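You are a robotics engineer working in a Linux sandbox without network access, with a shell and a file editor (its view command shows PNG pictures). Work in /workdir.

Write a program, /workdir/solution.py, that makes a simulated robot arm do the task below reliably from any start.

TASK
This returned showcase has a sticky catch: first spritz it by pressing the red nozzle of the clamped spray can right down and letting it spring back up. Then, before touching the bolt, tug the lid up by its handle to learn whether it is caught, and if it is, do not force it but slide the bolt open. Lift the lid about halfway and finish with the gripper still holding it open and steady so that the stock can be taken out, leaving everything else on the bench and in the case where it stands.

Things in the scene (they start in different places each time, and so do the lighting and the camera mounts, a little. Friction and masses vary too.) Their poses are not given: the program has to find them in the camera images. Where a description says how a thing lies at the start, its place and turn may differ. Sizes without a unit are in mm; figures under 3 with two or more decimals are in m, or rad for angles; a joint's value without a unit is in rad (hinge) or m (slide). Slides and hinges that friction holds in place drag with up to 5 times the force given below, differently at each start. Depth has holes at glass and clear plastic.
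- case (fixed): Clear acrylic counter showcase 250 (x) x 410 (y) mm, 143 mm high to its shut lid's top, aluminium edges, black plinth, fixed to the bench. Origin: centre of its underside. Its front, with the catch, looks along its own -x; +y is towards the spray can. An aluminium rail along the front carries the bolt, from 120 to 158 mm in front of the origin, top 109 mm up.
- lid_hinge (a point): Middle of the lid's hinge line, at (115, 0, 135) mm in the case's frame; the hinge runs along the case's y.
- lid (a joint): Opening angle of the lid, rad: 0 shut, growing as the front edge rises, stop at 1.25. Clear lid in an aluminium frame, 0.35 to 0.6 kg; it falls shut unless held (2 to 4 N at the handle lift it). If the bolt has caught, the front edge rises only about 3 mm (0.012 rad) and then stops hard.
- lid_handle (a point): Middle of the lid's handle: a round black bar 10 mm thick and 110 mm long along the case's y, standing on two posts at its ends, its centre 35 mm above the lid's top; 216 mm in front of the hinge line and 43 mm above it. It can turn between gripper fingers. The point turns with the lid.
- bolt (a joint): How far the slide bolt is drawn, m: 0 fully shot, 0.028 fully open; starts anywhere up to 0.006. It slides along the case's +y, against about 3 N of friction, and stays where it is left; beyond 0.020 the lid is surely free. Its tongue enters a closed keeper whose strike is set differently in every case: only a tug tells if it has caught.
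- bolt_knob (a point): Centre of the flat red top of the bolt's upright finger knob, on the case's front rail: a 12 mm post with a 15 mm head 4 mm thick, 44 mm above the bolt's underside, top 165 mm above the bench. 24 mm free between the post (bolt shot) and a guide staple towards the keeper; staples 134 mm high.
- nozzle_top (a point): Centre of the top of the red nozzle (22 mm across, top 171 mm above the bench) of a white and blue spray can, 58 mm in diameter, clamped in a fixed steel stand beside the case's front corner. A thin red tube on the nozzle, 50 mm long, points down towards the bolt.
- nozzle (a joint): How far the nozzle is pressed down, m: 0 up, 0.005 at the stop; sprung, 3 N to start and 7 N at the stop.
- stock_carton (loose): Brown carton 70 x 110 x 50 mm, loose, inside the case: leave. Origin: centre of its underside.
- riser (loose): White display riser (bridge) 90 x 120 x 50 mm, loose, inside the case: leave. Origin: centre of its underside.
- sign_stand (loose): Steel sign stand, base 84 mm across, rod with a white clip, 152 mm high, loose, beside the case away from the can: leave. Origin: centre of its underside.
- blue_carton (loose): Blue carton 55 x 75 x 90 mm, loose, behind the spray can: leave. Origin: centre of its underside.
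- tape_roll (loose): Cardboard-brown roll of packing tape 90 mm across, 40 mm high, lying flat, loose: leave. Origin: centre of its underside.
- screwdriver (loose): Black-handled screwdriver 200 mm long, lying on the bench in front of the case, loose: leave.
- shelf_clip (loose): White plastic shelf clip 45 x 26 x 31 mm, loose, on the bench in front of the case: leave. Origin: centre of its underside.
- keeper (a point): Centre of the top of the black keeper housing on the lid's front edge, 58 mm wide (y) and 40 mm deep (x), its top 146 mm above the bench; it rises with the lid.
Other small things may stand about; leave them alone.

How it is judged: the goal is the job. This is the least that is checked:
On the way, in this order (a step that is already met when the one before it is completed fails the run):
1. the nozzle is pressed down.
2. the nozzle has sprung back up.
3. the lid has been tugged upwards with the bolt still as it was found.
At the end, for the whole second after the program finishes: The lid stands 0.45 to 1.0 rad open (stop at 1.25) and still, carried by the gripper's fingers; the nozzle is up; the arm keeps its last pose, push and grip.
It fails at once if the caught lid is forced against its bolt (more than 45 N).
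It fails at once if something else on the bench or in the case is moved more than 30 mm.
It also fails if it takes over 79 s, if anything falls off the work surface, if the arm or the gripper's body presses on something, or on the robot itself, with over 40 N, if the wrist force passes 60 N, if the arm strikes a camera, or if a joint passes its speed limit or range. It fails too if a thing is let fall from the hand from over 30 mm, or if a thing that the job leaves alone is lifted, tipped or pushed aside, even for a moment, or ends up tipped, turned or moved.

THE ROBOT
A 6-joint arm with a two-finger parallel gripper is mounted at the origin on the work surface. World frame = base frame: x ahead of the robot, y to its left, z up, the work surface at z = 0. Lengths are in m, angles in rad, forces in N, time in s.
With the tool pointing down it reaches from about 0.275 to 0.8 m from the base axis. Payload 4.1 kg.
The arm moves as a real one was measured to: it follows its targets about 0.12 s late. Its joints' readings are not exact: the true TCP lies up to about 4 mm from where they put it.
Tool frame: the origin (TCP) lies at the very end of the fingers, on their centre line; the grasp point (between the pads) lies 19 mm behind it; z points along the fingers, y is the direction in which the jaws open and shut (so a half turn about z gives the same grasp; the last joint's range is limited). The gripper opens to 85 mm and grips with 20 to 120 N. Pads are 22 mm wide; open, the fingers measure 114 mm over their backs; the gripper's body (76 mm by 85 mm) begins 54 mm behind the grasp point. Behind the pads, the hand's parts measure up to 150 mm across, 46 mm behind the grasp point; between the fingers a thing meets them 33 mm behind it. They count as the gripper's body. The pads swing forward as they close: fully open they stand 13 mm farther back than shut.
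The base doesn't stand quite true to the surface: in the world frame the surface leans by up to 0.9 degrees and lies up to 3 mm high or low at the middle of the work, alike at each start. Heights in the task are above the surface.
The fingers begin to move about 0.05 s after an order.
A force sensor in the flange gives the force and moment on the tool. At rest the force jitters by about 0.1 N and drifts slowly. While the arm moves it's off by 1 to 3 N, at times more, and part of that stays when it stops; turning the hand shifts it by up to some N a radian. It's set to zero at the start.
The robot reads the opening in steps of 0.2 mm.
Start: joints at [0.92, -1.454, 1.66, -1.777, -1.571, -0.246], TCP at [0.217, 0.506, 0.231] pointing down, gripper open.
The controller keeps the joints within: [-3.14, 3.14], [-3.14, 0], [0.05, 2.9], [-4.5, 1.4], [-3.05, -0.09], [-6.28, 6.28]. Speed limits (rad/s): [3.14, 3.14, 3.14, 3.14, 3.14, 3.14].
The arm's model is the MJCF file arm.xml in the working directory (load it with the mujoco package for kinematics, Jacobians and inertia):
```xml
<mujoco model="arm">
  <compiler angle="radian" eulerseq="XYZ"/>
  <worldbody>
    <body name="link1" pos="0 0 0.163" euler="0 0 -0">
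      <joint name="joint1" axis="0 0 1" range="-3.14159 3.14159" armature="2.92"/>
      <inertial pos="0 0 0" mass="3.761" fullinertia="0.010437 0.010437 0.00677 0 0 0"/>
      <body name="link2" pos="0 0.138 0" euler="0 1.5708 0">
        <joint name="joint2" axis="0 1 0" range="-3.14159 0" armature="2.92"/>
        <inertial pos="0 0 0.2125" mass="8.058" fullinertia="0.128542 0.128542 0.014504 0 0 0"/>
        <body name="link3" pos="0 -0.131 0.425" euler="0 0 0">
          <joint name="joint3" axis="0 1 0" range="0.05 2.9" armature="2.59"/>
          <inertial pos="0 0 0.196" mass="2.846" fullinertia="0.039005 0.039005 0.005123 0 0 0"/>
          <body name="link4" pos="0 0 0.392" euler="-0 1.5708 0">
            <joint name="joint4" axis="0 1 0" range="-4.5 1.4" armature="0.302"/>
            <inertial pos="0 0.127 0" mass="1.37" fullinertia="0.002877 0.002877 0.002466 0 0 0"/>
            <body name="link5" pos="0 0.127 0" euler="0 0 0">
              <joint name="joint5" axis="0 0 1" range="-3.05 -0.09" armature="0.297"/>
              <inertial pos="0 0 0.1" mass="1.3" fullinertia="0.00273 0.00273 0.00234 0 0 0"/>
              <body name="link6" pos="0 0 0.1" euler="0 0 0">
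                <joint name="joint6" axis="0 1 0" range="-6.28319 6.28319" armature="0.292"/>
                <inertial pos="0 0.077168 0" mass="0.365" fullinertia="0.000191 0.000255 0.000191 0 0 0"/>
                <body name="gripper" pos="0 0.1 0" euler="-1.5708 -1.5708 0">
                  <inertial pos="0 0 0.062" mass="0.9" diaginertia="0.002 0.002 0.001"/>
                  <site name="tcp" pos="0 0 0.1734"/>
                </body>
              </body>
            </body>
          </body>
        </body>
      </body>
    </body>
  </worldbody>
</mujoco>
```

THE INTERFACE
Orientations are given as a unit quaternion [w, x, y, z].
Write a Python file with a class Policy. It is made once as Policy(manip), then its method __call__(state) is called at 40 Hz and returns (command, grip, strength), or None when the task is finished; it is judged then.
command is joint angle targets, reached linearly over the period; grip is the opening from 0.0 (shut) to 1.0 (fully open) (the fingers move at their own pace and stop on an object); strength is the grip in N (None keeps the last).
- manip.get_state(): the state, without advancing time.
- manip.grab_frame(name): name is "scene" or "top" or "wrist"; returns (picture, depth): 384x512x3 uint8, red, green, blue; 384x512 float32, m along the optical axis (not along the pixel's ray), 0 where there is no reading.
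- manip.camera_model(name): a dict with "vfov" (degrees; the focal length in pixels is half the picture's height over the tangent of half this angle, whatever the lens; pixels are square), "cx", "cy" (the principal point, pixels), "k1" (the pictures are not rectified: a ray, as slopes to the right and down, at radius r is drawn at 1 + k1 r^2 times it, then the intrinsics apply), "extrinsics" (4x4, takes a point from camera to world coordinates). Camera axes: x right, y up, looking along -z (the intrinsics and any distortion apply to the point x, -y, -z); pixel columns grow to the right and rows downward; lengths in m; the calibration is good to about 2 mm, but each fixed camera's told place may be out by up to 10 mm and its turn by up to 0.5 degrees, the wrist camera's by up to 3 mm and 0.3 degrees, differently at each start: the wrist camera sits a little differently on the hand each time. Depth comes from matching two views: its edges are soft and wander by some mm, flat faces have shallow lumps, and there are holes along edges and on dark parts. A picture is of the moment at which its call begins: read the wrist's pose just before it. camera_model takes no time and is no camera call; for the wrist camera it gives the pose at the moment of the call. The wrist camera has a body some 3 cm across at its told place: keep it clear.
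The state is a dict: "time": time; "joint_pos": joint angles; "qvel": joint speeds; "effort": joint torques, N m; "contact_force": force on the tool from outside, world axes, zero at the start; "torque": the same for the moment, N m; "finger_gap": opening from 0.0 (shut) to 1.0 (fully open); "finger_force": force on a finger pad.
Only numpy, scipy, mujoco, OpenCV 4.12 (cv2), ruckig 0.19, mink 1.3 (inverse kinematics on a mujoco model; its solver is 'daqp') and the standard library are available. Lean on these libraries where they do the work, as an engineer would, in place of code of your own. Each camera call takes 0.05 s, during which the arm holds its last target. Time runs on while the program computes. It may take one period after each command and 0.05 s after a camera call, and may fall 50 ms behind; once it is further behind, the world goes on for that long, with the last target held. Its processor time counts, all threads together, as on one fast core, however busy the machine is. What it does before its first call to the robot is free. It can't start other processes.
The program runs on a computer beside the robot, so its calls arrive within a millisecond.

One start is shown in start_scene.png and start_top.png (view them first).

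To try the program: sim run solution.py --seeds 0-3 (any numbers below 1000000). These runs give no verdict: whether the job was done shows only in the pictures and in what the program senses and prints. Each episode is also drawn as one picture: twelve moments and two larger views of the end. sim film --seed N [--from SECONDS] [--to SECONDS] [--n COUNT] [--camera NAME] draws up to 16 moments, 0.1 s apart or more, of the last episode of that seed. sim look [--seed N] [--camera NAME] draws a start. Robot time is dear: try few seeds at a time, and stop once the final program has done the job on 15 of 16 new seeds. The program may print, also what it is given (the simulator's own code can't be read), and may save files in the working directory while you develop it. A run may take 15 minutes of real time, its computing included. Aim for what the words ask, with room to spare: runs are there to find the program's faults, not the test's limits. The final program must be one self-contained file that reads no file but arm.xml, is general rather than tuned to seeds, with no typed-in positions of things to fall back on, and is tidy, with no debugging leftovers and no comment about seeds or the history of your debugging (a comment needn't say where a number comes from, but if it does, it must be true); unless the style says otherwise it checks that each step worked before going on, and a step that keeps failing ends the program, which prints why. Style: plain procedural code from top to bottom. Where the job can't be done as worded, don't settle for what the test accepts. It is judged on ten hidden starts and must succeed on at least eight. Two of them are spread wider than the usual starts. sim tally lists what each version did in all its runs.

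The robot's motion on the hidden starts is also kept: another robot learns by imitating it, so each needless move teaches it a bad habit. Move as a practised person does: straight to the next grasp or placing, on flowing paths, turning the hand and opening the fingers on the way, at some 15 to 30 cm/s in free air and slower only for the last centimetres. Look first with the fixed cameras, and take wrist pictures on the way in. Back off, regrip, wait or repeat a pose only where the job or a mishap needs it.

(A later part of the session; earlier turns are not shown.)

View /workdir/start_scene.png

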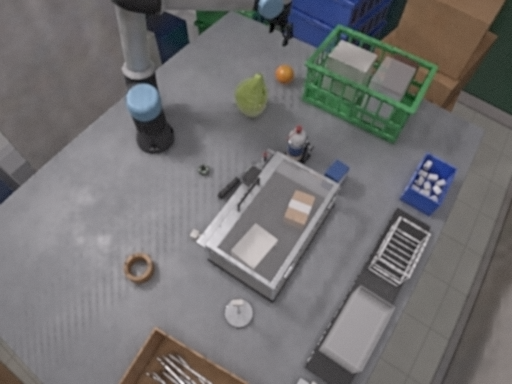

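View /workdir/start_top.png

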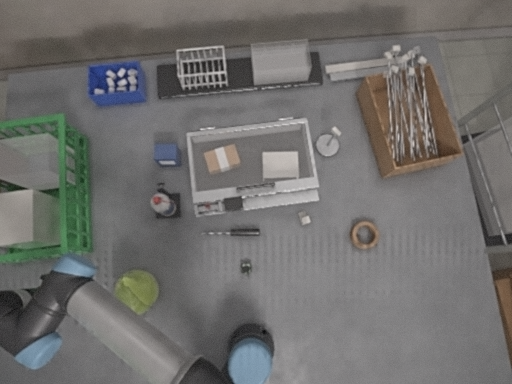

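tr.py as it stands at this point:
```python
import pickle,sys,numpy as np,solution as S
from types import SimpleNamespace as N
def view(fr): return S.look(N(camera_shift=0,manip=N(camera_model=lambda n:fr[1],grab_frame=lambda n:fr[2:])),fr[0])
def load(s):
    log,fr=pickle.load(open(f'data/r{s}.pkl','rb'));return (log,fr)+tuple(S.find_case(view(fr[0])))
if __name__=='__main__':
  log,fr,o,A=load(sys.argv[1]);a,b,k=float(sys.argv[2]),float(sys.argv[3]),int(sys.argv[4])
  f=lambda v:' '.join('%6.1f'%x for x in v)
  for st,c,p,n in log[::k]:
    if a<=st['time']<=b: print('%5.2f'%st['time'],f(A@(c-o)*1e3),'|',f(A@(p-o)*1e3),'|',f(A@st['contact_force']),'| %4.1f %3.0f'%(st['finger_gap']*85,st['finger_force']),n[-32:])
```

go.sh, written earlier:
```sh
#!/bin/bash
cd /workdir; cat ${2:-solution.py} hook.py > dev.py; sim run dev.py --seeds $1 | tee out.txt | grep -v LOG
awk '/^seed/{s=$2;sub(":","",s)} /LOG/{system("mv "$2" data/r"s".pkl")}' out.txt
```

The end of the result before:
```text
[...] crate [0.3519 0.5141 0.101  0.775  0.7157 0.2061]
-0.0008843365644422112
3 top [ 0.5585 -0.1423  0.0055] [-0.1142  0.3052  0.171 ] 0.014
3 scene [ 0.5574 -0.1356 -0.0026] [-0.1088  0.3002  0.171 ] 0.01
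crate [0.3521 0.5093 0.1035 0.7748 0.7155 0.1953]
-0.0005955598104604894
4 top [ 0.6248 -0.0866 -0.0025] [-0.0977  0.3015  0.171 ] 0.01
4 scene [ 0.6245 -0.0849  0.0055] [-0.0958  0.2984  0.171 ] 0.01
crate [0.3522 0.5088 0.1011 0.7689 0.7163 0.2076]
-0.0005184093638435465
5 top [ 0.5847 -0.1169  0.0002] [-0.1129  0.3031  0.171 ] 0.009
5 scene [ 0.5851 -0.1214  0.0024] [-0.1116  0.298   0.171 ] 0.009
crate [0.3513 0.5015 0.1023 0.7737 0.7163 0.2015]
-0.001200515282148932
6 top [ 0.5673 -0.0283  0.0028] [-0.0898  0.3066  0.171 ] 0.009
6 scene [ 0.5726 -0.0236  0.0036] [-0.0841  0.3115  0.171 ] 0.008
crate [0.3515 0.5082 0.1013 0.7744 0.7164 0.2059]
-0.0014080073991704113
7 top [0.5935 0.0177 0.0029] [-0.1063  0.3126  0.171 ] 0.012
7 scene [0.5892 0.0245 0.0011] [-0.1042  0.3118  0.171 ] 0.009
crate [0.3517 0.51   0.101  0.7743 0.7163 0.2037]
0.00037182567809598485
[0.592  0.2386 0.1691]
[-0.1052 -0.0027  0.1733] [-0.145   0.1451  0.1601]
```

```bash
cd /workdir; ./go.sh 0-2; python tr.py 0 6 30 3
```

```text
seed 0: ran (20.62 s)
  peaks (forces smoothed over 0.04 s; joint_speed as a share of its limit): {'wrist_N': 23.86, 'joint_speed': 0.19}
  printed:
    Nozzle pressed with 12 N; it sprang back 5.2 mm.
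    Tug: 2.7 mm at 11 N; the lid is caught.
    Bolt drawn by 24.7 mm.
    Tug: 7.1 mm at 6 N; the lid is free.
    Holding the lid 0.66 rad open.
seed 1: ran (20.72 s)
  peaks (forces smoothed over 0.04 s; joint_speed as a share of its limit): {'wrist_N': 18.96, 'joint_speed': 0.17}
  printed:
    Nozzle pressed with 12 N; it sprang back 5.1 mm.
    Tug: 2.8 mm at 11 N; the lid is caught.
    Bolt drawn by 30.1 mm.
    Tug: 7.0 mm at 5 N; the lid is free.
    Holding the lid 0.66 rad open.
seed 2: ran (20.87 s)
  peaks (forces smoothed over 0.04 s; joint_speed as a share of its limit): {'wrist_N': 21.85, 'joint_speed': 0.18}
  printed:
    Nozzle pressed with 12 N; it sprang back 5.1 mm.
    Tug: 2.8 mm at 12 N; the lid is caught.
    Bolt drawn by 24.8 mm.
    Tug: 7.1 mm at 6 N; the lid is free.
    Holding the lid 0.66 rad open.
seed 0 drawn, picture: /workdir/pics/film_14_0.png
seed 1 drawn, picture: /workdir/pics/film_14_1.png
seed 2 drawn, picture: /workdir/pics/film_14_2.png
3 run
 6.05 -100.7   41.0  225.4 | -101.4   70.3  226.1 |   -1.3    1.3    0.1 | 37.6   0 job:423/grip_handle:330/move:121
 6.12 -100.7   24.6  221.9 | -100.9   54.9  225.9 |   -1.4    0.9    0.2 | 27.1   0 job:423/grip_handle:330/move:121
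 6.20 -101.9   11.9  215.0 | -100.5   38.1  224.3 |   -1.1   -0.1    1.0 | 25.9   0 job:423/grip_handle:330/move:121
 6.28 -104.1    3.1  206.3 | -100.9   23.0  219.8 |   -1.8   -0.6    0.9 | 25.9   0 job:423/grip_handle:330/move:121
 6.35 -106.3   -1.7  198.0 | -102.3   11.2  212.8 |   -1.3   -1.0    1.2 | 25.9   0 job:423/grip_handle:330/move:121
 6.42 -106.9   -3.0  191.7 | -104.4    3.2  204.6 |   -2.1   -1.0   -0.8 | 25.9   0 job:423/grip_handle:330/move:121
 6.50 -106.9   -3.0  186.4 | -106.0   -0.9  197.2 |   -2.1   -0.9   -0.4 | 25.9   0 job:423/grip_handle:331/move:121
 6.58 -106.9   -3.0  180.6 | -106.7   -2.5  191.1 |   -1.7   -0.4    0.1 | 25.9   0 job:423/grip_handle:331/move:121
 6.65 -106.9   -3.0  174.6 | -106.8   -2.9  185.3 |   -0.6   -0.2   -0.1 | 25.9   0 job:423/grip_handle:331/move:121
 6.72 -106.9   -3.0  168.6 | -106.8   -3.0  179.5 |   -0.5   -0.1    0.7 | 25.9   0 job:423/grip_handle:331/move:121
 6.80 -106.9   -2.9  162.7 | -106.9   -3.0  173.5 |   -1.6   -0.3    0.2 | 25.9   0 job:423/grip_handle:331/move:121
 6.88 -106.8   -2.9  158.2 | -106.8   -3.0  167.5 |   -1.0   -0.2    0.8 | 25.9   0 job:423/grip_handle:331/move:121
 6.95 -106.8   -2.9  156.5 | -106.9   -2.9  162.1 |   -1.6   -0.3    0.4 | 25.9   0 job:423/grip_handle:331/move:121
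 7.03 -106.8   -2.9  156.3 | -106.9   -2.9  158.5 |   -0.9   -0.4   -0.7 | 25.9   0 job:423/grip_handle:331/move:121
 7.10 -106.8   -2.9  156.3 | -106.9   -2.9  156.9 |   -1.5    0.4    0.2 | 25.9   0 job:423/grip_handle:333
 7.17 -106.8   -2.9  156.3 | -106.9   -2.9  156.5 |   -1.6    0.3    0.2 | 21.2   0 job:423/grip_handle:333
 7.25 -106.8   -2.9  156.3 | -106.8   -2.9  156.4 |   -1.4    0.1    0.0 | 16.4   0 job:423/grip_handle:336
 7.33 -106.8   -2.9  156.3 | -106.8   -2.9  156.3 |   -1.0    0.3    0.4 | 14.5   0 job:423/grip_handle:336
 7.40 -106.8   -2.9  156.3 | -106.8   -2.9  156.3 |   -1.1    0.0    0.4 | 12.5   0 job:423/grip_handle:336
 7.47 -106.8   -2.9  156.3 | -106.8   -2.9  156.4 |   -1.0    0.2    0.0 | 10.7   0 job:423/grip_handle:336
 7.55 -106.9   -2.9  156.4 | -107.0   -2.9  156.4 |   -4.7    0.3    3.1 |  9.2  21 job:423/grip_handle:336
 7.62 -106.9   -2.9  156.4 | -107.0   -2.9  156.4 |   -3.9    0.3    1.9 |  8.5  40 job:423/grip_handle:336
 7.70 -107.0   -2.9  156.5 | -107.0   -2.9  156.4 |   -2.7    0.2    1.4 |  8.5  40 job:423/grip_handle:336
 7.78 -107.0   -2.9  156.5 | -107.0   -2.9  156.4 |   -1.9    0.5    0.4 |  8.5  39 job:423/grip_handle:336
 7.85 -106.9   -2.9  156.6 | -107.0   -2.9  156.4 |   -1.5    0.3   -0.1 |  8.5  39 job:424/tug:355/push:128
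 7.92 -106.8   -2.9  157.2 | -107.0   -2.9  156.5 |   -0.7    0.5   -1.5 |  8.5  39 job:424/tug:355/push:128
 8.00 -106.7   -2.9  157.7 | -107.0   -2.9  156.6 |    0.2    0.5   -4.5 |  8.5  39 job:424/tug:355/push:128
 8.07 -106.6   -2.9  158.2 | -107.0   -2.9  157.0 |    0.5    1.0   -4.6 |  8.5  39 job:424/tug:355/push:128
 8.15 -106.5   -2.9  158.7 | -106.9   -2.9  157.5 |    0.1    0.6   -4.5 |  8.5  39 job:424/tug:355/push:128
 8.22 -106.4   -2.9  159.2 | -106.8   -2.9  158.0 |    0.2    0.2   -4.4 |  8.5  39 job:424/tug:355/push:128
 8.30 -106.3   -2.9  159.7 | -106.7   -2.9  158.5 |    0.5    0.4   -4.9 |  8.5  39 job:424/tug:355/push:128
 8.38 -106.2   -2.9  160.2 | -106.6   -2.9  159.0 |    0.4    0.2   -5.4 |  8.5  39 job:424/tug:355/push:128
 8.45 -106.2   -2.9  160.7 | -106.6   -2.8  159.2 |    3.8    0.5  -13.6 |  8.5  39 job:424/tug:362/move:121
 8.53 -106.4   -2.9  159.9 | -106.6   -2.8  159.3 |    6.3    0.1  -19.3 |  8.5  39 job:424/tug:362/move:121
 8.60 -106.6   -2.9  158.4 | -106.6   -2.9  159.2 |    5.8    0.3  -14.6 |  8.5  39 job:424/tug:362/move:121
 8.68 -106.8   -2.9  157.0 | -106.6   -2.9  158.8 |    0.4    0.1   -4.4 |  8.5  40 job:424/tug:362/move:121
 8.75 -107.0   -2.9  156.4 | -106.8   -2.9  157.8 |    0.3    0.3   -4.5 |  8.5  40 job:424/tug:362/move:121
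 8.82 -107.0   -2.9  156.4 | -107.0   -2.9  156.7 |    0.4   -0.0   -4.8 |  8.5  40 job:427/release_handle:322
 8.90 -107.0   -2.9  156.5 | -107.0   -2.9  156.4 |   -1.5   -0.1   -0.1 | 14.5   0 :427/release_handle:323/move:121
 8.97 -107.0   -2.9  157.3 | -107.0   -2.9  156.5 |   -1.0   -0.5    0.1 | 25.5   0 :427/release_handle:323/move:121
 9.05 -107.0   -2.9  160.9 | -107.1   -2.9  156.7 |   -1.4   -0.6   -0.5 | 29.9   0 :427/release_handle:323/move:121
 9.12 -107.0   -3.0  168.3 | -107.1   -2.9  158.5 |   -1.2    0.1   -0.3 | 30.1   0 :427/release_handle:323/move:121
 9.20 -107.0   -3.0  178.5 | -107.2   -2.9  163.1 |   -0.9   -0.6   -1.6 | 30.1   0 :427/release_handle:323/move:121
 9.28 -107.0   -3.0  189.5 | -107.1   -3.0  170.9 |   -1.1    0.1   -0.5 | 30.1   0 job:430/push_bolt:373/move:121
 9.35 -107.5   -2.3  199.1 | -107.0   -3.0  180.9 |   -0.5   -0.1   -1.1 | 30.1   0 job:430/push_bolt:373/move:121
 9.43 -108.8    1.0  205.4 | -107.1   -2.7  191.1 |   -1.3   -0.2    0.8 | 30.1   0 job:430/push_bolt:373/move:121
 9.50 -111.1    8.1  207.8 | -107.7   -1.2  199.6 |   -1.5   -0.8    0.0 | 30.1   0 job:430/push_bolt:373/move:121
 9.57 -114.5   19.0  206.4 | -109.3    3.3  204.9 |   -0.6   -1.1    0.3 | 30.1   0 job:430/push_bolt:373/move:121
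 9.65 -119.0   33.7  203.0 | -111.8   11.2  206.6 |   -0.0   -2.3    0.9 | 30.1   0 job:430/push_bolt:373/move:121
 9.72 -124.3   51.2  199.2 | -115.4   22.8  205.1 |   -1.1   -1.5   -0.5 | 30.1   0 job:430/push_bolt:375/move:121
 9.80 -129.9   69.8  195.4 | -120.0   37.9  202.0 |   -0.8   -0.6    0.3 | 27.6   0 job:430/push_bolt:375/move:121
 9.88 -135.2   87.2  191.6 | -125.2   55.2  198.4 |   -1.5   -0.6    0.1 | 16.8   0 job:430/push_bolt:375/move:121
 9.95 -139.6  101.6  187.8 | -130.6   73.0  194.7 |   -1.7    0.2   -0.6 |  5.6   0 job:430/push_bolt:375/move:121
10.03 -142.9  112.3  184.0 | -135.6   89.3  190.9 |   -1.9    1.8   -1.9 |  0.0   0 job:430/push_bolt:375/move:121
10.10 -145.2  119.1  180.2 | -139.8  102.7  187.1 |   -0.6    0.4    0.3 |  0.0   0 job:430/push_bolt:375/move:121
10.18 -146.3  122.3  176.3 | -143.0  112.5  183.3 |   -1.5    0.7   -0.1 |  0.0   0 job:430/push_bolt:375/move:121
10.25 -146.7  122.9  172.3 | -145.1  118.7  179.5 |   -2.4    0.2    0.4 |  0.0   0 job:430/push_bolt:375/move:121
10.32 -146.7  123.0  167.7 | -146.2  121.6  175.6 |   -1.2    0.3    0.6 |  0.0   0 job:430/push_bolt:376/move:121
10.40 -146.7  123.0  162.5 | -146.6  122.6  171.3 |   -1.6    0.4    0.5 |  0.0   0 job:430/push_bolt:376/move:121
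10.47 -146.7  123.0  157.2 | -146.6  122.9  166.6 |   -0.8    0.1    0.7 |  0.0   0 job:430/push_bolt:376/move:121
10.55 -146.7  123.0  152.4 | -146.7  123.0  161.5 |   -0.8    0.1    0.8 |  0.0   0 job:430/push_bolt:376/move:121
10.62 -146.7  123.0  149.6 | -146.7  123.0  156.4 |   -0.7   -0.4    0.4 |  0.0   0 job:430/push_bolt:376/move:121
10.70 -146.7  123.0  149.1 | -146.7  123.0  152.2 |   -0.5    0.0    0.5 |  0.0   0 job:430/push_bolt:376/move:121
10.78 -146.7  124.5  149.1 | -146.7  123.0  150.1 |   -1.6   -0.3    0.1 |  0.0   0 job:430/push_bolt:378/push:128
10.85 -146.7  126.8  149.1 | -146.7  123.5  149.3 |   -1.5   -0.5    0.1 |  0.0   0 job:430/push_bolt:378/push:128
10.93 -146.7  129.0  149.1 | -146.7  125.2  149.2 |   -1.2   -0.7   -0.5 |  0.0   0 job:430/push_bolt:378/push:128
11.00 -146.7  131.3  149.1 | -146.7  127.2  149.1 |   -0.8   -0.3   -0.7 |  0.0   0 job:430/push_bolt:378/push:128
11.07 -146.7  133.5  149.1 | -146.7  129.4  149.1 |   -1.6   -0.5   -0.8 |  0.0   0 job:430/push_bolt:378/push:128
11.15 -146.7  135.8  149.1 | -146.7  131.7  149.1 |   -1.6   -0.6   -0.7 |  0.0   0 job:430/push_bolt:378/push:128
11.22 -146.7  138.0  149.1 | -146.7  133.7  149.1 |   -1.2  -10.3   -0.5 |  0.0   5 job:430/push_bolt:378/push:128
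11.30 -146.7  140.3  149.1 | -146.6  135.2  149.0 |   -2.6  -12.2    1.0 |  0.0   6 job:430/push_bolt:378/push:128
11.38 -146.7  142.5  149.1 | -146.6  137.4  149.0 |   -2.5  -12.4    0.7 |  0.0   6 job:430/push_bolt:378/push:128
11.45 -146.7  144.8  149.1 | -146.6  139.6  149.0 |   -2.7  -12.0    0.3 |  0.0   6 job:430/push_bolt:378/push:128
11.53 -146.7  147.0  149.1 | -146.6  141.9  149.0 |   -2.8  -11.9    0.6 |  0.0   6 job:430/push_bolt:378/push:128
11.60 -146.7  149.3  149.1 | -146.6  144.1  149.0 |   -3.2  -11.9    1.1 |  0.0   6 job:430/push_bolt:378/push:128
11.68 -146.7  150.4  149.1 | -146.6  146.4  149.0 |   -2.7  -12.7    1.0 |  0.0   6 job:430/push_bolt:380/push:128
11.75 -146.7  151.0  149.1 | -146.6  148.2  149.0 |   -2.4  -12.1    1.0 |  0.0   6 job:430/push_bolt:380/push:128
11.82 -146.7  151.6  149.1 | -146.6  149.3  149.0 |   -2.6  -11.5    1.2 |  0.0   6 job:430/push_bolt:380/push:128
11.90 -146.7  152.2  149.1 | -146.6  150.1  149.0 |   -2.2  -11.6    0.6 |  0.0   6 job:430/push_bolt:380/push:128
11.97 -146.7  152.8  149.1 | -146.6  150.7  149.0 |   -2.3  -11.9    0.5 |  0.0   6 job:430/push_bolt:380/push:128
12.05 -146.7  153.4  149.1 | -146.6  151.3  149.0 |   -3.1  -11.6    0.4 |  0.0   6 job:430/push_bolt:380/push:128
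12.12 -146.7  154.0  149.1 | -146.6  151.9  149.0 |   -2.5  -11.7    0.9 |  0.0   6 job:430/push_bolt:380/push:128
12.20 -146.7  154.6  149.1 | -146.6  152.5  149.0 |   -2.7  -11.5    1.0 |  0.0   6 job:430/push_bolt:380/push:128
12.28 -146.7  155.2  149.1 | -146.6  153.1  149.0 |   -3.3  -11.5    0.7 |  0.0   6 job:430/push_bolt:380/push:128
12.35 -146.7  155.8  149.1 | -146.6  153.7  149.0 |   -3.0  -11.2    0.9 |  0.0   6 job:430/push_bolt:380/push:128
12.43 -146.7  156.4  149.1 | -146.7  154.3  149.0 |   -3.2  -11.2    0.5 |  0.0   6 job:430/push_bolt:380/push:128
12.50 -146.7  157.0  149.1 | -146.6  154.9  149.0 |   -2.6  -11.2    1.2 |  0.0   6 job:430/push_bolt:380/push:128
12.57 -146.7  157.6  149.1 | -146.7  155.5  149.0 |   -2.9  -11.2    1.2 |  0.0   6 job:430/push_bolt:380/push:128
12.65 -146.7  158.2  149.1 | -146.7  156.1  149.0 |   -2.9  -11.3    1.1 |  0.0   6 job:430/push_bolt:380/push:128
12.72 -146.7  158.8  149.1 | -146.7  156.7  149.0 |   -3.2  -11.2    1.1 |  0.0   6 job:430/push_bolt:380/push:128
12.80 -146.7  159.4  149.1 | -146.7  157.3  149.0 |   -3.0  -11.0    1.0 |  0.0   6 job:430/push_bolt:380/push:128
12.88 -146.7  160.0  149.1 | -146.7  157.9  149.0 |   -3.2  -11.3    1.1 |  0.0   6 job:430/push_bolt:380/push:128
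12.95 -146.7  160.6  149.1 | -146.7  158.5  149.0 |   -3.1  -11.9    1.0 |  0.0   6 job:430/push_bolt:380/push:128
13.03 -146.7  161.2  149.1 | -146.7  158.9  148.9 |   -3.0  -15.6    1.0 |  0.0   7 job:430/push_bolt:380/push:128
13.10 -146.7  161.8  149.1 | -146.6  159.2  148.9 |   -3.6  -19.2    1.4 |  0.0   9 job:430/push_bolt:381/move:121
13.18 -146.7  161.5  149.1 | -146.6  159.4  148.9 |   -4.4  -23.4    2.2 |  0.0  12 job:430/push_bolt:381/move:121
13.25 -146.7  159.1  149.1 | -146.6  159.4  148.9 |   -4.7  -24.0    2.8 |  0.0  12 job:430/push_bolt:381/move:121
13.32 -146.7  155.8  149.1 | -146.6  158.8  148.9 |   -3.9  -13.8    1.9 |  0.0   7 job:430/push_bolt:382/move:121
13.40 -146.5  153.6  149.9 | -146.6  157.7  149.1 |   -1.7    0.1   -0.2 |  0.0   0 job:430/push_bolt:382/move:121
13.47 -146.6  152.0  153.5 | -146.6  155.4  149.4 |   -1.7   -0.1   -0.4 |  0.0   0 job:430/push_bolt:382/move:121
13.55 -146.6  150.4  161.0 | -146.7  153.5  151.1 |   -1.4    0.4   -1.2 |  0.0   0 job:430/push_bolt:382/move:121
13.62 -146.6  148.8  171.4 | -146.7  151.7  155.8 |   -1.5   -0.4   -2.1 |  0.0   0 job:430/push_bolt:382/move:121
13.70 -146.5  146.8  182.8 | -146.7  150.1  163.7 |   -1.1   -0.2   -1.4 |  0.0   0 ght_handle_and_knob:302/move:121
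13.78 -145.8  142.8  193.1 | -146.6  148.4  173.9 |   -1.5   -0.2    0.5 |  9.5   0 ght_handle_and_knob:302/move:121
13.85 -144.1  135.3  200.2 | -146.1  145.7  184.6 |   -2.0    0.6    0.4 | 20.7   0 ght_handle_and_knob:302/move:121
13.93 -141.3  124.0  204.0 | -145.1  140.6  193.8 |   -1.7   -0.1    0.6 | 31.9   0 ght_handle_and_knob:302/move:121
14.00 -137.4  108.9  206.6 | -143.1  132.3  200.1 |   -1.6    1.7    1.1 | 39.7   0 ght_handle_and_knob:302/move:121
14.07 -132.6   90.9  209.0 | -140.1  120.2  204.1 |   -1.2    1.8    1.0 | 40.1   0 ght_handle_and_knob:302/move:121
14.15 -127.5   71.9  211.5 | -136.0  104.8  206.9 |   -2.2    2.2   -0.2 | 40.1   0 ght_handle_and_knob:302/move:121
14.28 -122.4   52.8  213.8 | -128.4   76.3  210.9 |   -0.2   -2.8   -0.0 | 40.1   0 job:438/grip_handle:330/move:121
14.35 -117.6   34.9  214.8 | -125.3   64.1  212.5 |   -1.3    1.7   -0.4 | 34.2   0 job:438/grip_handle:330/move:121
14.43 -113.6   20.0  212.5 | -121.0   48.6  213.9 |   -1.9    0.2   -0.5 | 26.1   0 job:438/grip_handle:330/move:121
14.50 -110.6    8.8  207.6 | -116.6   32.6  213.8 |   -1.3    0.8    1.2 | 25.9   0 job:438/grip_handle:330/move:121
14.57 -108.8    1.5  202.1 | -113.0   18.9  210.8 |   -0.9   -0.6    0.7 | 25.9   0 job:438/grip_handle:330/move:121
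14.65 -108.1   -2.1  196.5 | -110.4    8.5  206.2 |   -1.2   -0.8    0.2 | 25.9   0 job:438/grip_handle:330/move:121
14.72 -108.1   -3.0  191.0 | -108.9    1.9  200.9 |   -1.0   -1.4    0.3 | 25.9   0 job:438/grip_handle:330/move:121
14.80 -108.1   -3.0  185.8 | -108.2   -1.5  195.5 |   -1.2   -0.7    0.6 | 25.9   0 job:438/grip_handle:331/move:121
14.88 -108.0   -3.0  180.0 | -108.1   -2.6  190.1 |   -0.8   -0.7   -0.3 | 25.9   0 job:438/grip_handle:331/move:121
14.95 -108.0   -3.0  174.0 | -108.0   -2.9  184.6 |   -1.6   -0.4    0.1 | 25.9   0 job:438/grip_handle:331/move:121
15.03 -108.0   -3.0  168.0 | -108.0   -3.0  178.8 |   -1.5   -0.6    0.1 | 25.9   0 job:438/grip_handle:331/move:121
15.10 -108.0   -2.9  162.1 | -108.0   -3.0  172.8 |   -1.6    0.7    0.8 | 25.9   0 job:438/grip_handle:331/move:121
15.18 -107.9   -2.9  157.7 | -107.9   -3.0  166.9 |   -1.3    0.3    0.6 | 25.9   0 job:438/grip_handle:331/move:121
15.25 -107.9   -2.9  156.2 | -108.0   -2.9  161.6 |   -1.1    0.3   -0.2 | 25.9   0 job:438/grip_handle:331/move:121
15.32 -107.9   -2.9  156.1 | -108.0   -2.9  158.1 |   -1.6    0.0   -0.5 | 25.9   0 job:438/grip_handle:333
15.40 -107.9   -2.9  156.1 | -108.0   -2.9  156.7 |   -1.3   -0.3   -0.1 | 24.5   0 job:438/grip_handle:333
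15.47 -107.9   -2.9  156.1 | -108.0   -2.9  156.3 |   -1.3   -0.3   -0.2 | 19.5   0 job:438/grip_handle:336
15.55 -107.9   -2.9  156.1 | -107.9   -2.9  156.2 |   -1.3   -0.6   -0.2 | 15.6   0 job:438/grip_handle:336
15.62 -107.9   -2.9  156.2 | -107.9   -2.9  156.1 |   -1.2    0.1   -0.0 | 13.8   0 job:438/grip_handle:336
15.70 -107.9   -2.9  156.2 | -107.9   -2.9  156.2 |   -1.2   -0.3    0.2 | 12.0   0 job:438/grip_handle:336
15.78 -107.8   -2.9  156.1 | -107.5   -2.9  156.3 |    9.5    0.3   -6.7 | 10.2   5 job:438/grip_handle:336
15.85 -107.6   -2.9  156.0 | -107.2   -2.9  156.3 |    7.7    0.6   -3.0 |  8.9  32 job:438/grip_handle:336
15.93 -107.5   -2.9  156.0 | -107.1   -2.9  156.3 |    4.6    0.6   -0.7 |  8.5  40 job:438/grip_handle:336
16.00 -107.4   -2.9  156.0 | -107.1   -2.9  156.3 |    2.5    0.6    1.5 |  8.5  40 job:438/grip_handle:336
16.07 -107.3   -2.9  156.0 | -107.1   -2.9  156.3 |    0.7    0.4    2.3 |  8.5  40 job:438/grip_handle:336
16.15 -107.2   -2.9  156.4 | -107.1   -2.9  156.3 |    0.2    0.1    1.9 |  8.5  40 job:439/tug:355/push:128
16.23 -107.1   -2.9  156.9 | -107.1   -2.9  156.3 |    1.5    0.1   -1.6 |  8.5  40 job:439/tug:355/push:128
16.30 -107.0   -2.9  157.4 | -107.1   -2.9  156.4 |    3.2   -0.3   -5.8 |  8.5  39 job:439/tug:355/push:128
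16.38 -106.9   -2.9  157.9 | -107.1   -2.9  156.8 |    2.5   -0.5   -5.7 |  8.5  39 job:439/tug:355/push:128
16.45 -106.8   -2.9  158.5 | -107.0   -2.9  157.3 |    2.8   -0.1   -5.8 |  8.5  39 job:439/tug:355/push:128
16.52 -106.7   -2.9  159.0 | -106.9   -2.8  157.8 |    3.0    0.3   -5.6 |  8.5  39 job:439/tug:355/push:128
16.60 -106.6   -2.9  159.5 | -106.7   -2.8  158.3 |    3.3   -0.0   -5.7 |  8.5  39 job:439/tug:355/push:128
16.68 -106.5   -2.9  160.0 | -106.6   -2.8  158.8 |    3.2    0.2   -5.9 |  8.5  39 job:439/tug:355/push:128
16.75 -106.4   -2.9  160.5 | -106.5   -2.9  159.3 |    3.0    0.3   -6.2 |  8.5  39 job:439/tug:355/push:128
16.82 -106.3   -2.9  161.0 | -106.4   -2.8  159.8 |    3.8    0.1   -6.3 |  8.5  39 job:439/tug:355/push:128
16.90 -106.2   -2.9  161.5 | -106.3   -2.8  160.3 |    4.3    0.2   -6.3 |  8.5  39 job:439/tug:355/push:128
16.98 -106.1   -2.9  162.1 | -106.2   -2.8  160.9 |    3.9   -0.3   -6.6 |  8.5  39 job:439/tug:355/push:128
17.05 -106.0   -2.9  162.6 | -106.1   -2.9  161.4 |    4.4   -0.2   -6.3 |  8.5  39 job:439/tug:355/push:128
17.12 -105.9   -2.9  163.1 | -106.0   -2.8  161.9 |    4.4   -0.0   -6.2 |  8.5  39 job:439/tug:355/push:128
17.20 -105.8   -2.9  163.6 | -105.9   -2.8  162.4 |    4.8   -0.2   -6.8 |  8.5  39 job:439/tug:355/push:128
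17.27 -105.7   -2.9  164.1 | -105.8   -2.8  162.9 |    5.0    0.1   -7.2 |  8.5  39 job:439/tug:355/push:128
17.35 -105.5   -2.9  164.6 | -105.7   -2.8  163.4 |    5.3   -0.1   -7.5 |  8.5  39 job:443/raise_lid:399
17.43 -105.1   -2.9  165.5 | -105.5   -2.8  163.9 |    4.5   -0.4   -7.4 |  8.5  39 job:443/raise_lid:399
17.50 -104.6   -2.9  167.3 | -105.4   -2.8  164.5 |    3.1   -0.7   -7.3 |  8.5  39 job:443/raise_lid:399
17.57 -103.6   -2.9  170.4 | -105.1   -2.8  165.6 |    1.4   -0.2   -7.7 |  8.5  39 job:443/raise_lid:399
17.65 -102.3   -2.9  174.9 | -104.5   -2.8  167.7 |    0.6   -0.3   -7.8 |  8.5  39 job:443/raise_lid:399
17.73 -100.4   -2.9  180.9 | -103.6   -2.8  171.1 |   -1.5   -0.2   -7.4 |  8.5  39 job:443/raise_lid:399
17.80  -97.9   -2.9  188.2 | -102.3   -2.8  175.8 |   -2.1   -0.1   -6.5 |  8.5  39 job:443/raise_lid:399
17.88  -94.7   -2.9  196.5 | -100.4   -2.8  181.9 |   -4.0    0.2   -6.9 |  8.5  39 job:443/raise_lid:399
17.95  -90.8   -2.9  205.4 |  -97.8   -2.8  189.3 |   -7.2    0.9   -3.2 |  8.5  39 job:443/raise_lid:399
18.02  -86.6   -2.9  214.4 |  -94.6   -2.8  197.6 |   -9.0   -0.4   -4.3 |  8.5  39 job:443/raise_lid:399
18.10  -81.9   -2.9  223.1 |  -90.7   -2.7  206.4 |  -10.6   -0.7   -3.3 |  8.5  39 job:443/raise_lid:399
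18.18  -76.9   -2.9  231.7 |  -86.4   -2.7  215.3 |  -10.9   -0.2   -3.3 |  8.5  39 job:443/raise_lid:399
18.25  -71.5   -2.9  240.0 |  -81.7   -2.7  224.0 |  -11.4   -0.4   -1.2 |  8.5  39 job:443/raise_lid:399
18.32  -65.7   -2.9  248.1 |  -76.6   -2.7  232.6 |  -10.5    0.9    0.3 |  8.5  39 job:443/raise_lid:399
18.40  -59.8   -2.9  255.7 |  -71.1   -2.7  241.0 |  -12.4    1.4   -0.1 |  8.5  39 job:443/raise_lid:399
18.48  -53.9   -2.9  262.6 |  -65.3   -2.6  249.0 |  -11.7    1.6   -0.0 |  8.5  39 job:443/raise_lid:399
18.55  -48.6   -2.9  268.4 |  -59.4   -2.6  256.5 |  -12.4    1.7    1.5 |  8.5  39 job:443/raise_lid:399
18.62  -44.2   -2.9  273.0 |  -53.8   -2.6  263.2 |  -13.0    3.1    0.7 |  8.5  39 job:443/raise_lid:399
18.70  -40.8   -2.9  276.4 |  -48.7   -2.5  268.7 |  -10.6    2.0    0.7 |  8.5  39 job:443/raise_lid:399
18.77  -38.4   -2.9  278.8 |  -44.5   -2.5  273.1 |   -8.9    2.6    1.0 |  8.5  39 job:443/raise_lid:399
18.85  -37.1   -2.9  280.1 |  -41.3   -2.5  276.3 |   -8.5    2.7   -0.0 |  8.5  39 job:443/raise_lid:399
18.93  -36.6   -2.9  280.6 |  -39.1   -2.5  278.5 |   -8.0    2.7    0.2 |  8.5  39 job:443/raise_lid:399
19.00  -36.5   -2.9  280.8 |  -37.8   -2.5  279.7 |   -7.8    1.9   -0.6 |  8.5  39 job:443/raise_lid:399
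19.07  -36.5   -2.9  280.8 |  -37.3   -2.5  280.2 |   -6.7    2.2   -1.7 |  8.5  39 job:443/raise_lid:401
19.15  -36.5   -2.9  280.8 |  -37.1   -2.5  280.3 |   -6.3    2.8   -2.0 |  8.5  39 job:443/raise_lid:401
19.23  -36.5   -2.9  280.8 |  -37.1   -2.5  280.3 |   -6.2    2.8   -1.9 |  8.5  39 job:443/raise_lid:401
19.30  -36.5   -2.9  280.8 |  -37.1   -2.5  280.4 |   -6.7    2.7   -2.2 |  8.5  39 job:443/raise_lid:401
```

View /workdir/pics/film_14_0.png

```bash
cd /workdir; cat > k.py <<'E'
from tr import *
import cv2
np.set_printoptions(precision=1,suppress=True,linewidth=160)
ims=[]
for s in sys.argv[1:]:
    log,fr,o,A=load(s);c=S.find_can(view(fr[0]),o,A);n=S.find_round_top(view(fr[2]),c,A,.022,.022);o2=o+n-c
    for f in fr[3:]:
        v=view(f);g=o2+S.KNOB_MID_TRAVEL@A;k=S.find_round_top(v,g,A,.015,.011)
        b=S.blobs(S.in_box(v,g,A,[.045,.045,.011]),5,100)[0];P=v.points[b];top=P[abs(P[:,2]-np.sort(P[:,2])[-60])<.003]
        r=cv2.minEnclosingCircle(top[:,:2])[1]
        p=v.picture.astype(float);red=(p[...,0]>1.4*p[...,1:].max(-1))&(cv2.dilate(b.astype('u1'),np.ones((15,15)))>0)
        R=v.rays[red];Q=v.eye+R*((k[2]-v.eye[2])/R[:,2])[:,None];cc,rr=cv2.minEnclosingCircle(Q[:,:2].astype('f4'))
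        print(s,'circ',A@(k-o)*1e3,'mean',A@(top.mean(0)-o)*1e3,'red',A@(np.r_[cc,k[2]]-o)*1e3,len(P),len(top),round(2e3*r,1),round(2e3*rr,1))
        y,x=np.argwhere(b).mean(0).astype(int);im=v.picture[...,::-1].copy();im2=im.copy();im2[b,1]=255
        ims.append(np.vstack([a[y-30:y+30,x-30:x+30] for a in (im,im2)]))
    y=[(A@(p-o))[1]*1e3 for st,c,p,n in log if 'push_bolt' in n and st['finger_force']>.5]
    if y: print('  felt',round(min(y)+18.5,1),round(max(y)+18.5,1))
cv2.imwrite('pics/z.png',cv2.resize(np.hstack(ims),None,fx=4,fy=4,interpolation=0))
E
python k.py 0 1 2
```

View /workdir/pics/z.png

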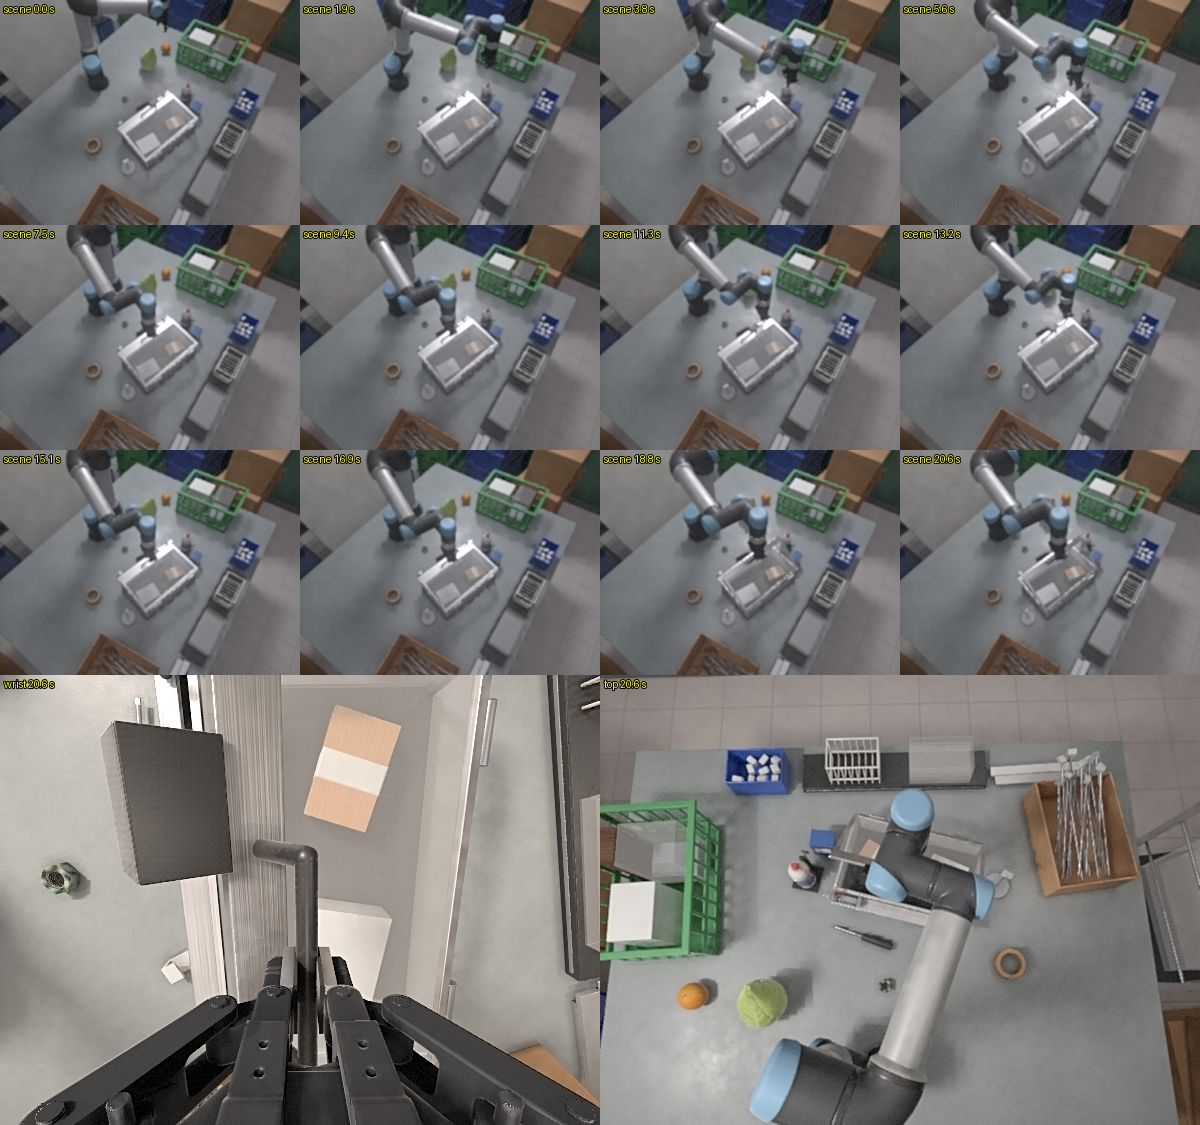

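```text
Traceback (most recent call last):
  File "/workdir/k.py", line 10, in <module>
    r=cv2.minEnclosingCircle(top[:,:2])[1]
      ~~~~~~~~~~~~~~~~~~~~~~^^^^^^^^^^^
cv2.error: OpenCV(4.12.0) /io/opencv/modules/imgproc/src/shapedescr.cpp:201: error: (-215:Assertion failed) count >= 0 && (depth == CV_32F || depth == CV_32S) in function 'minEnclosingCircle'
```

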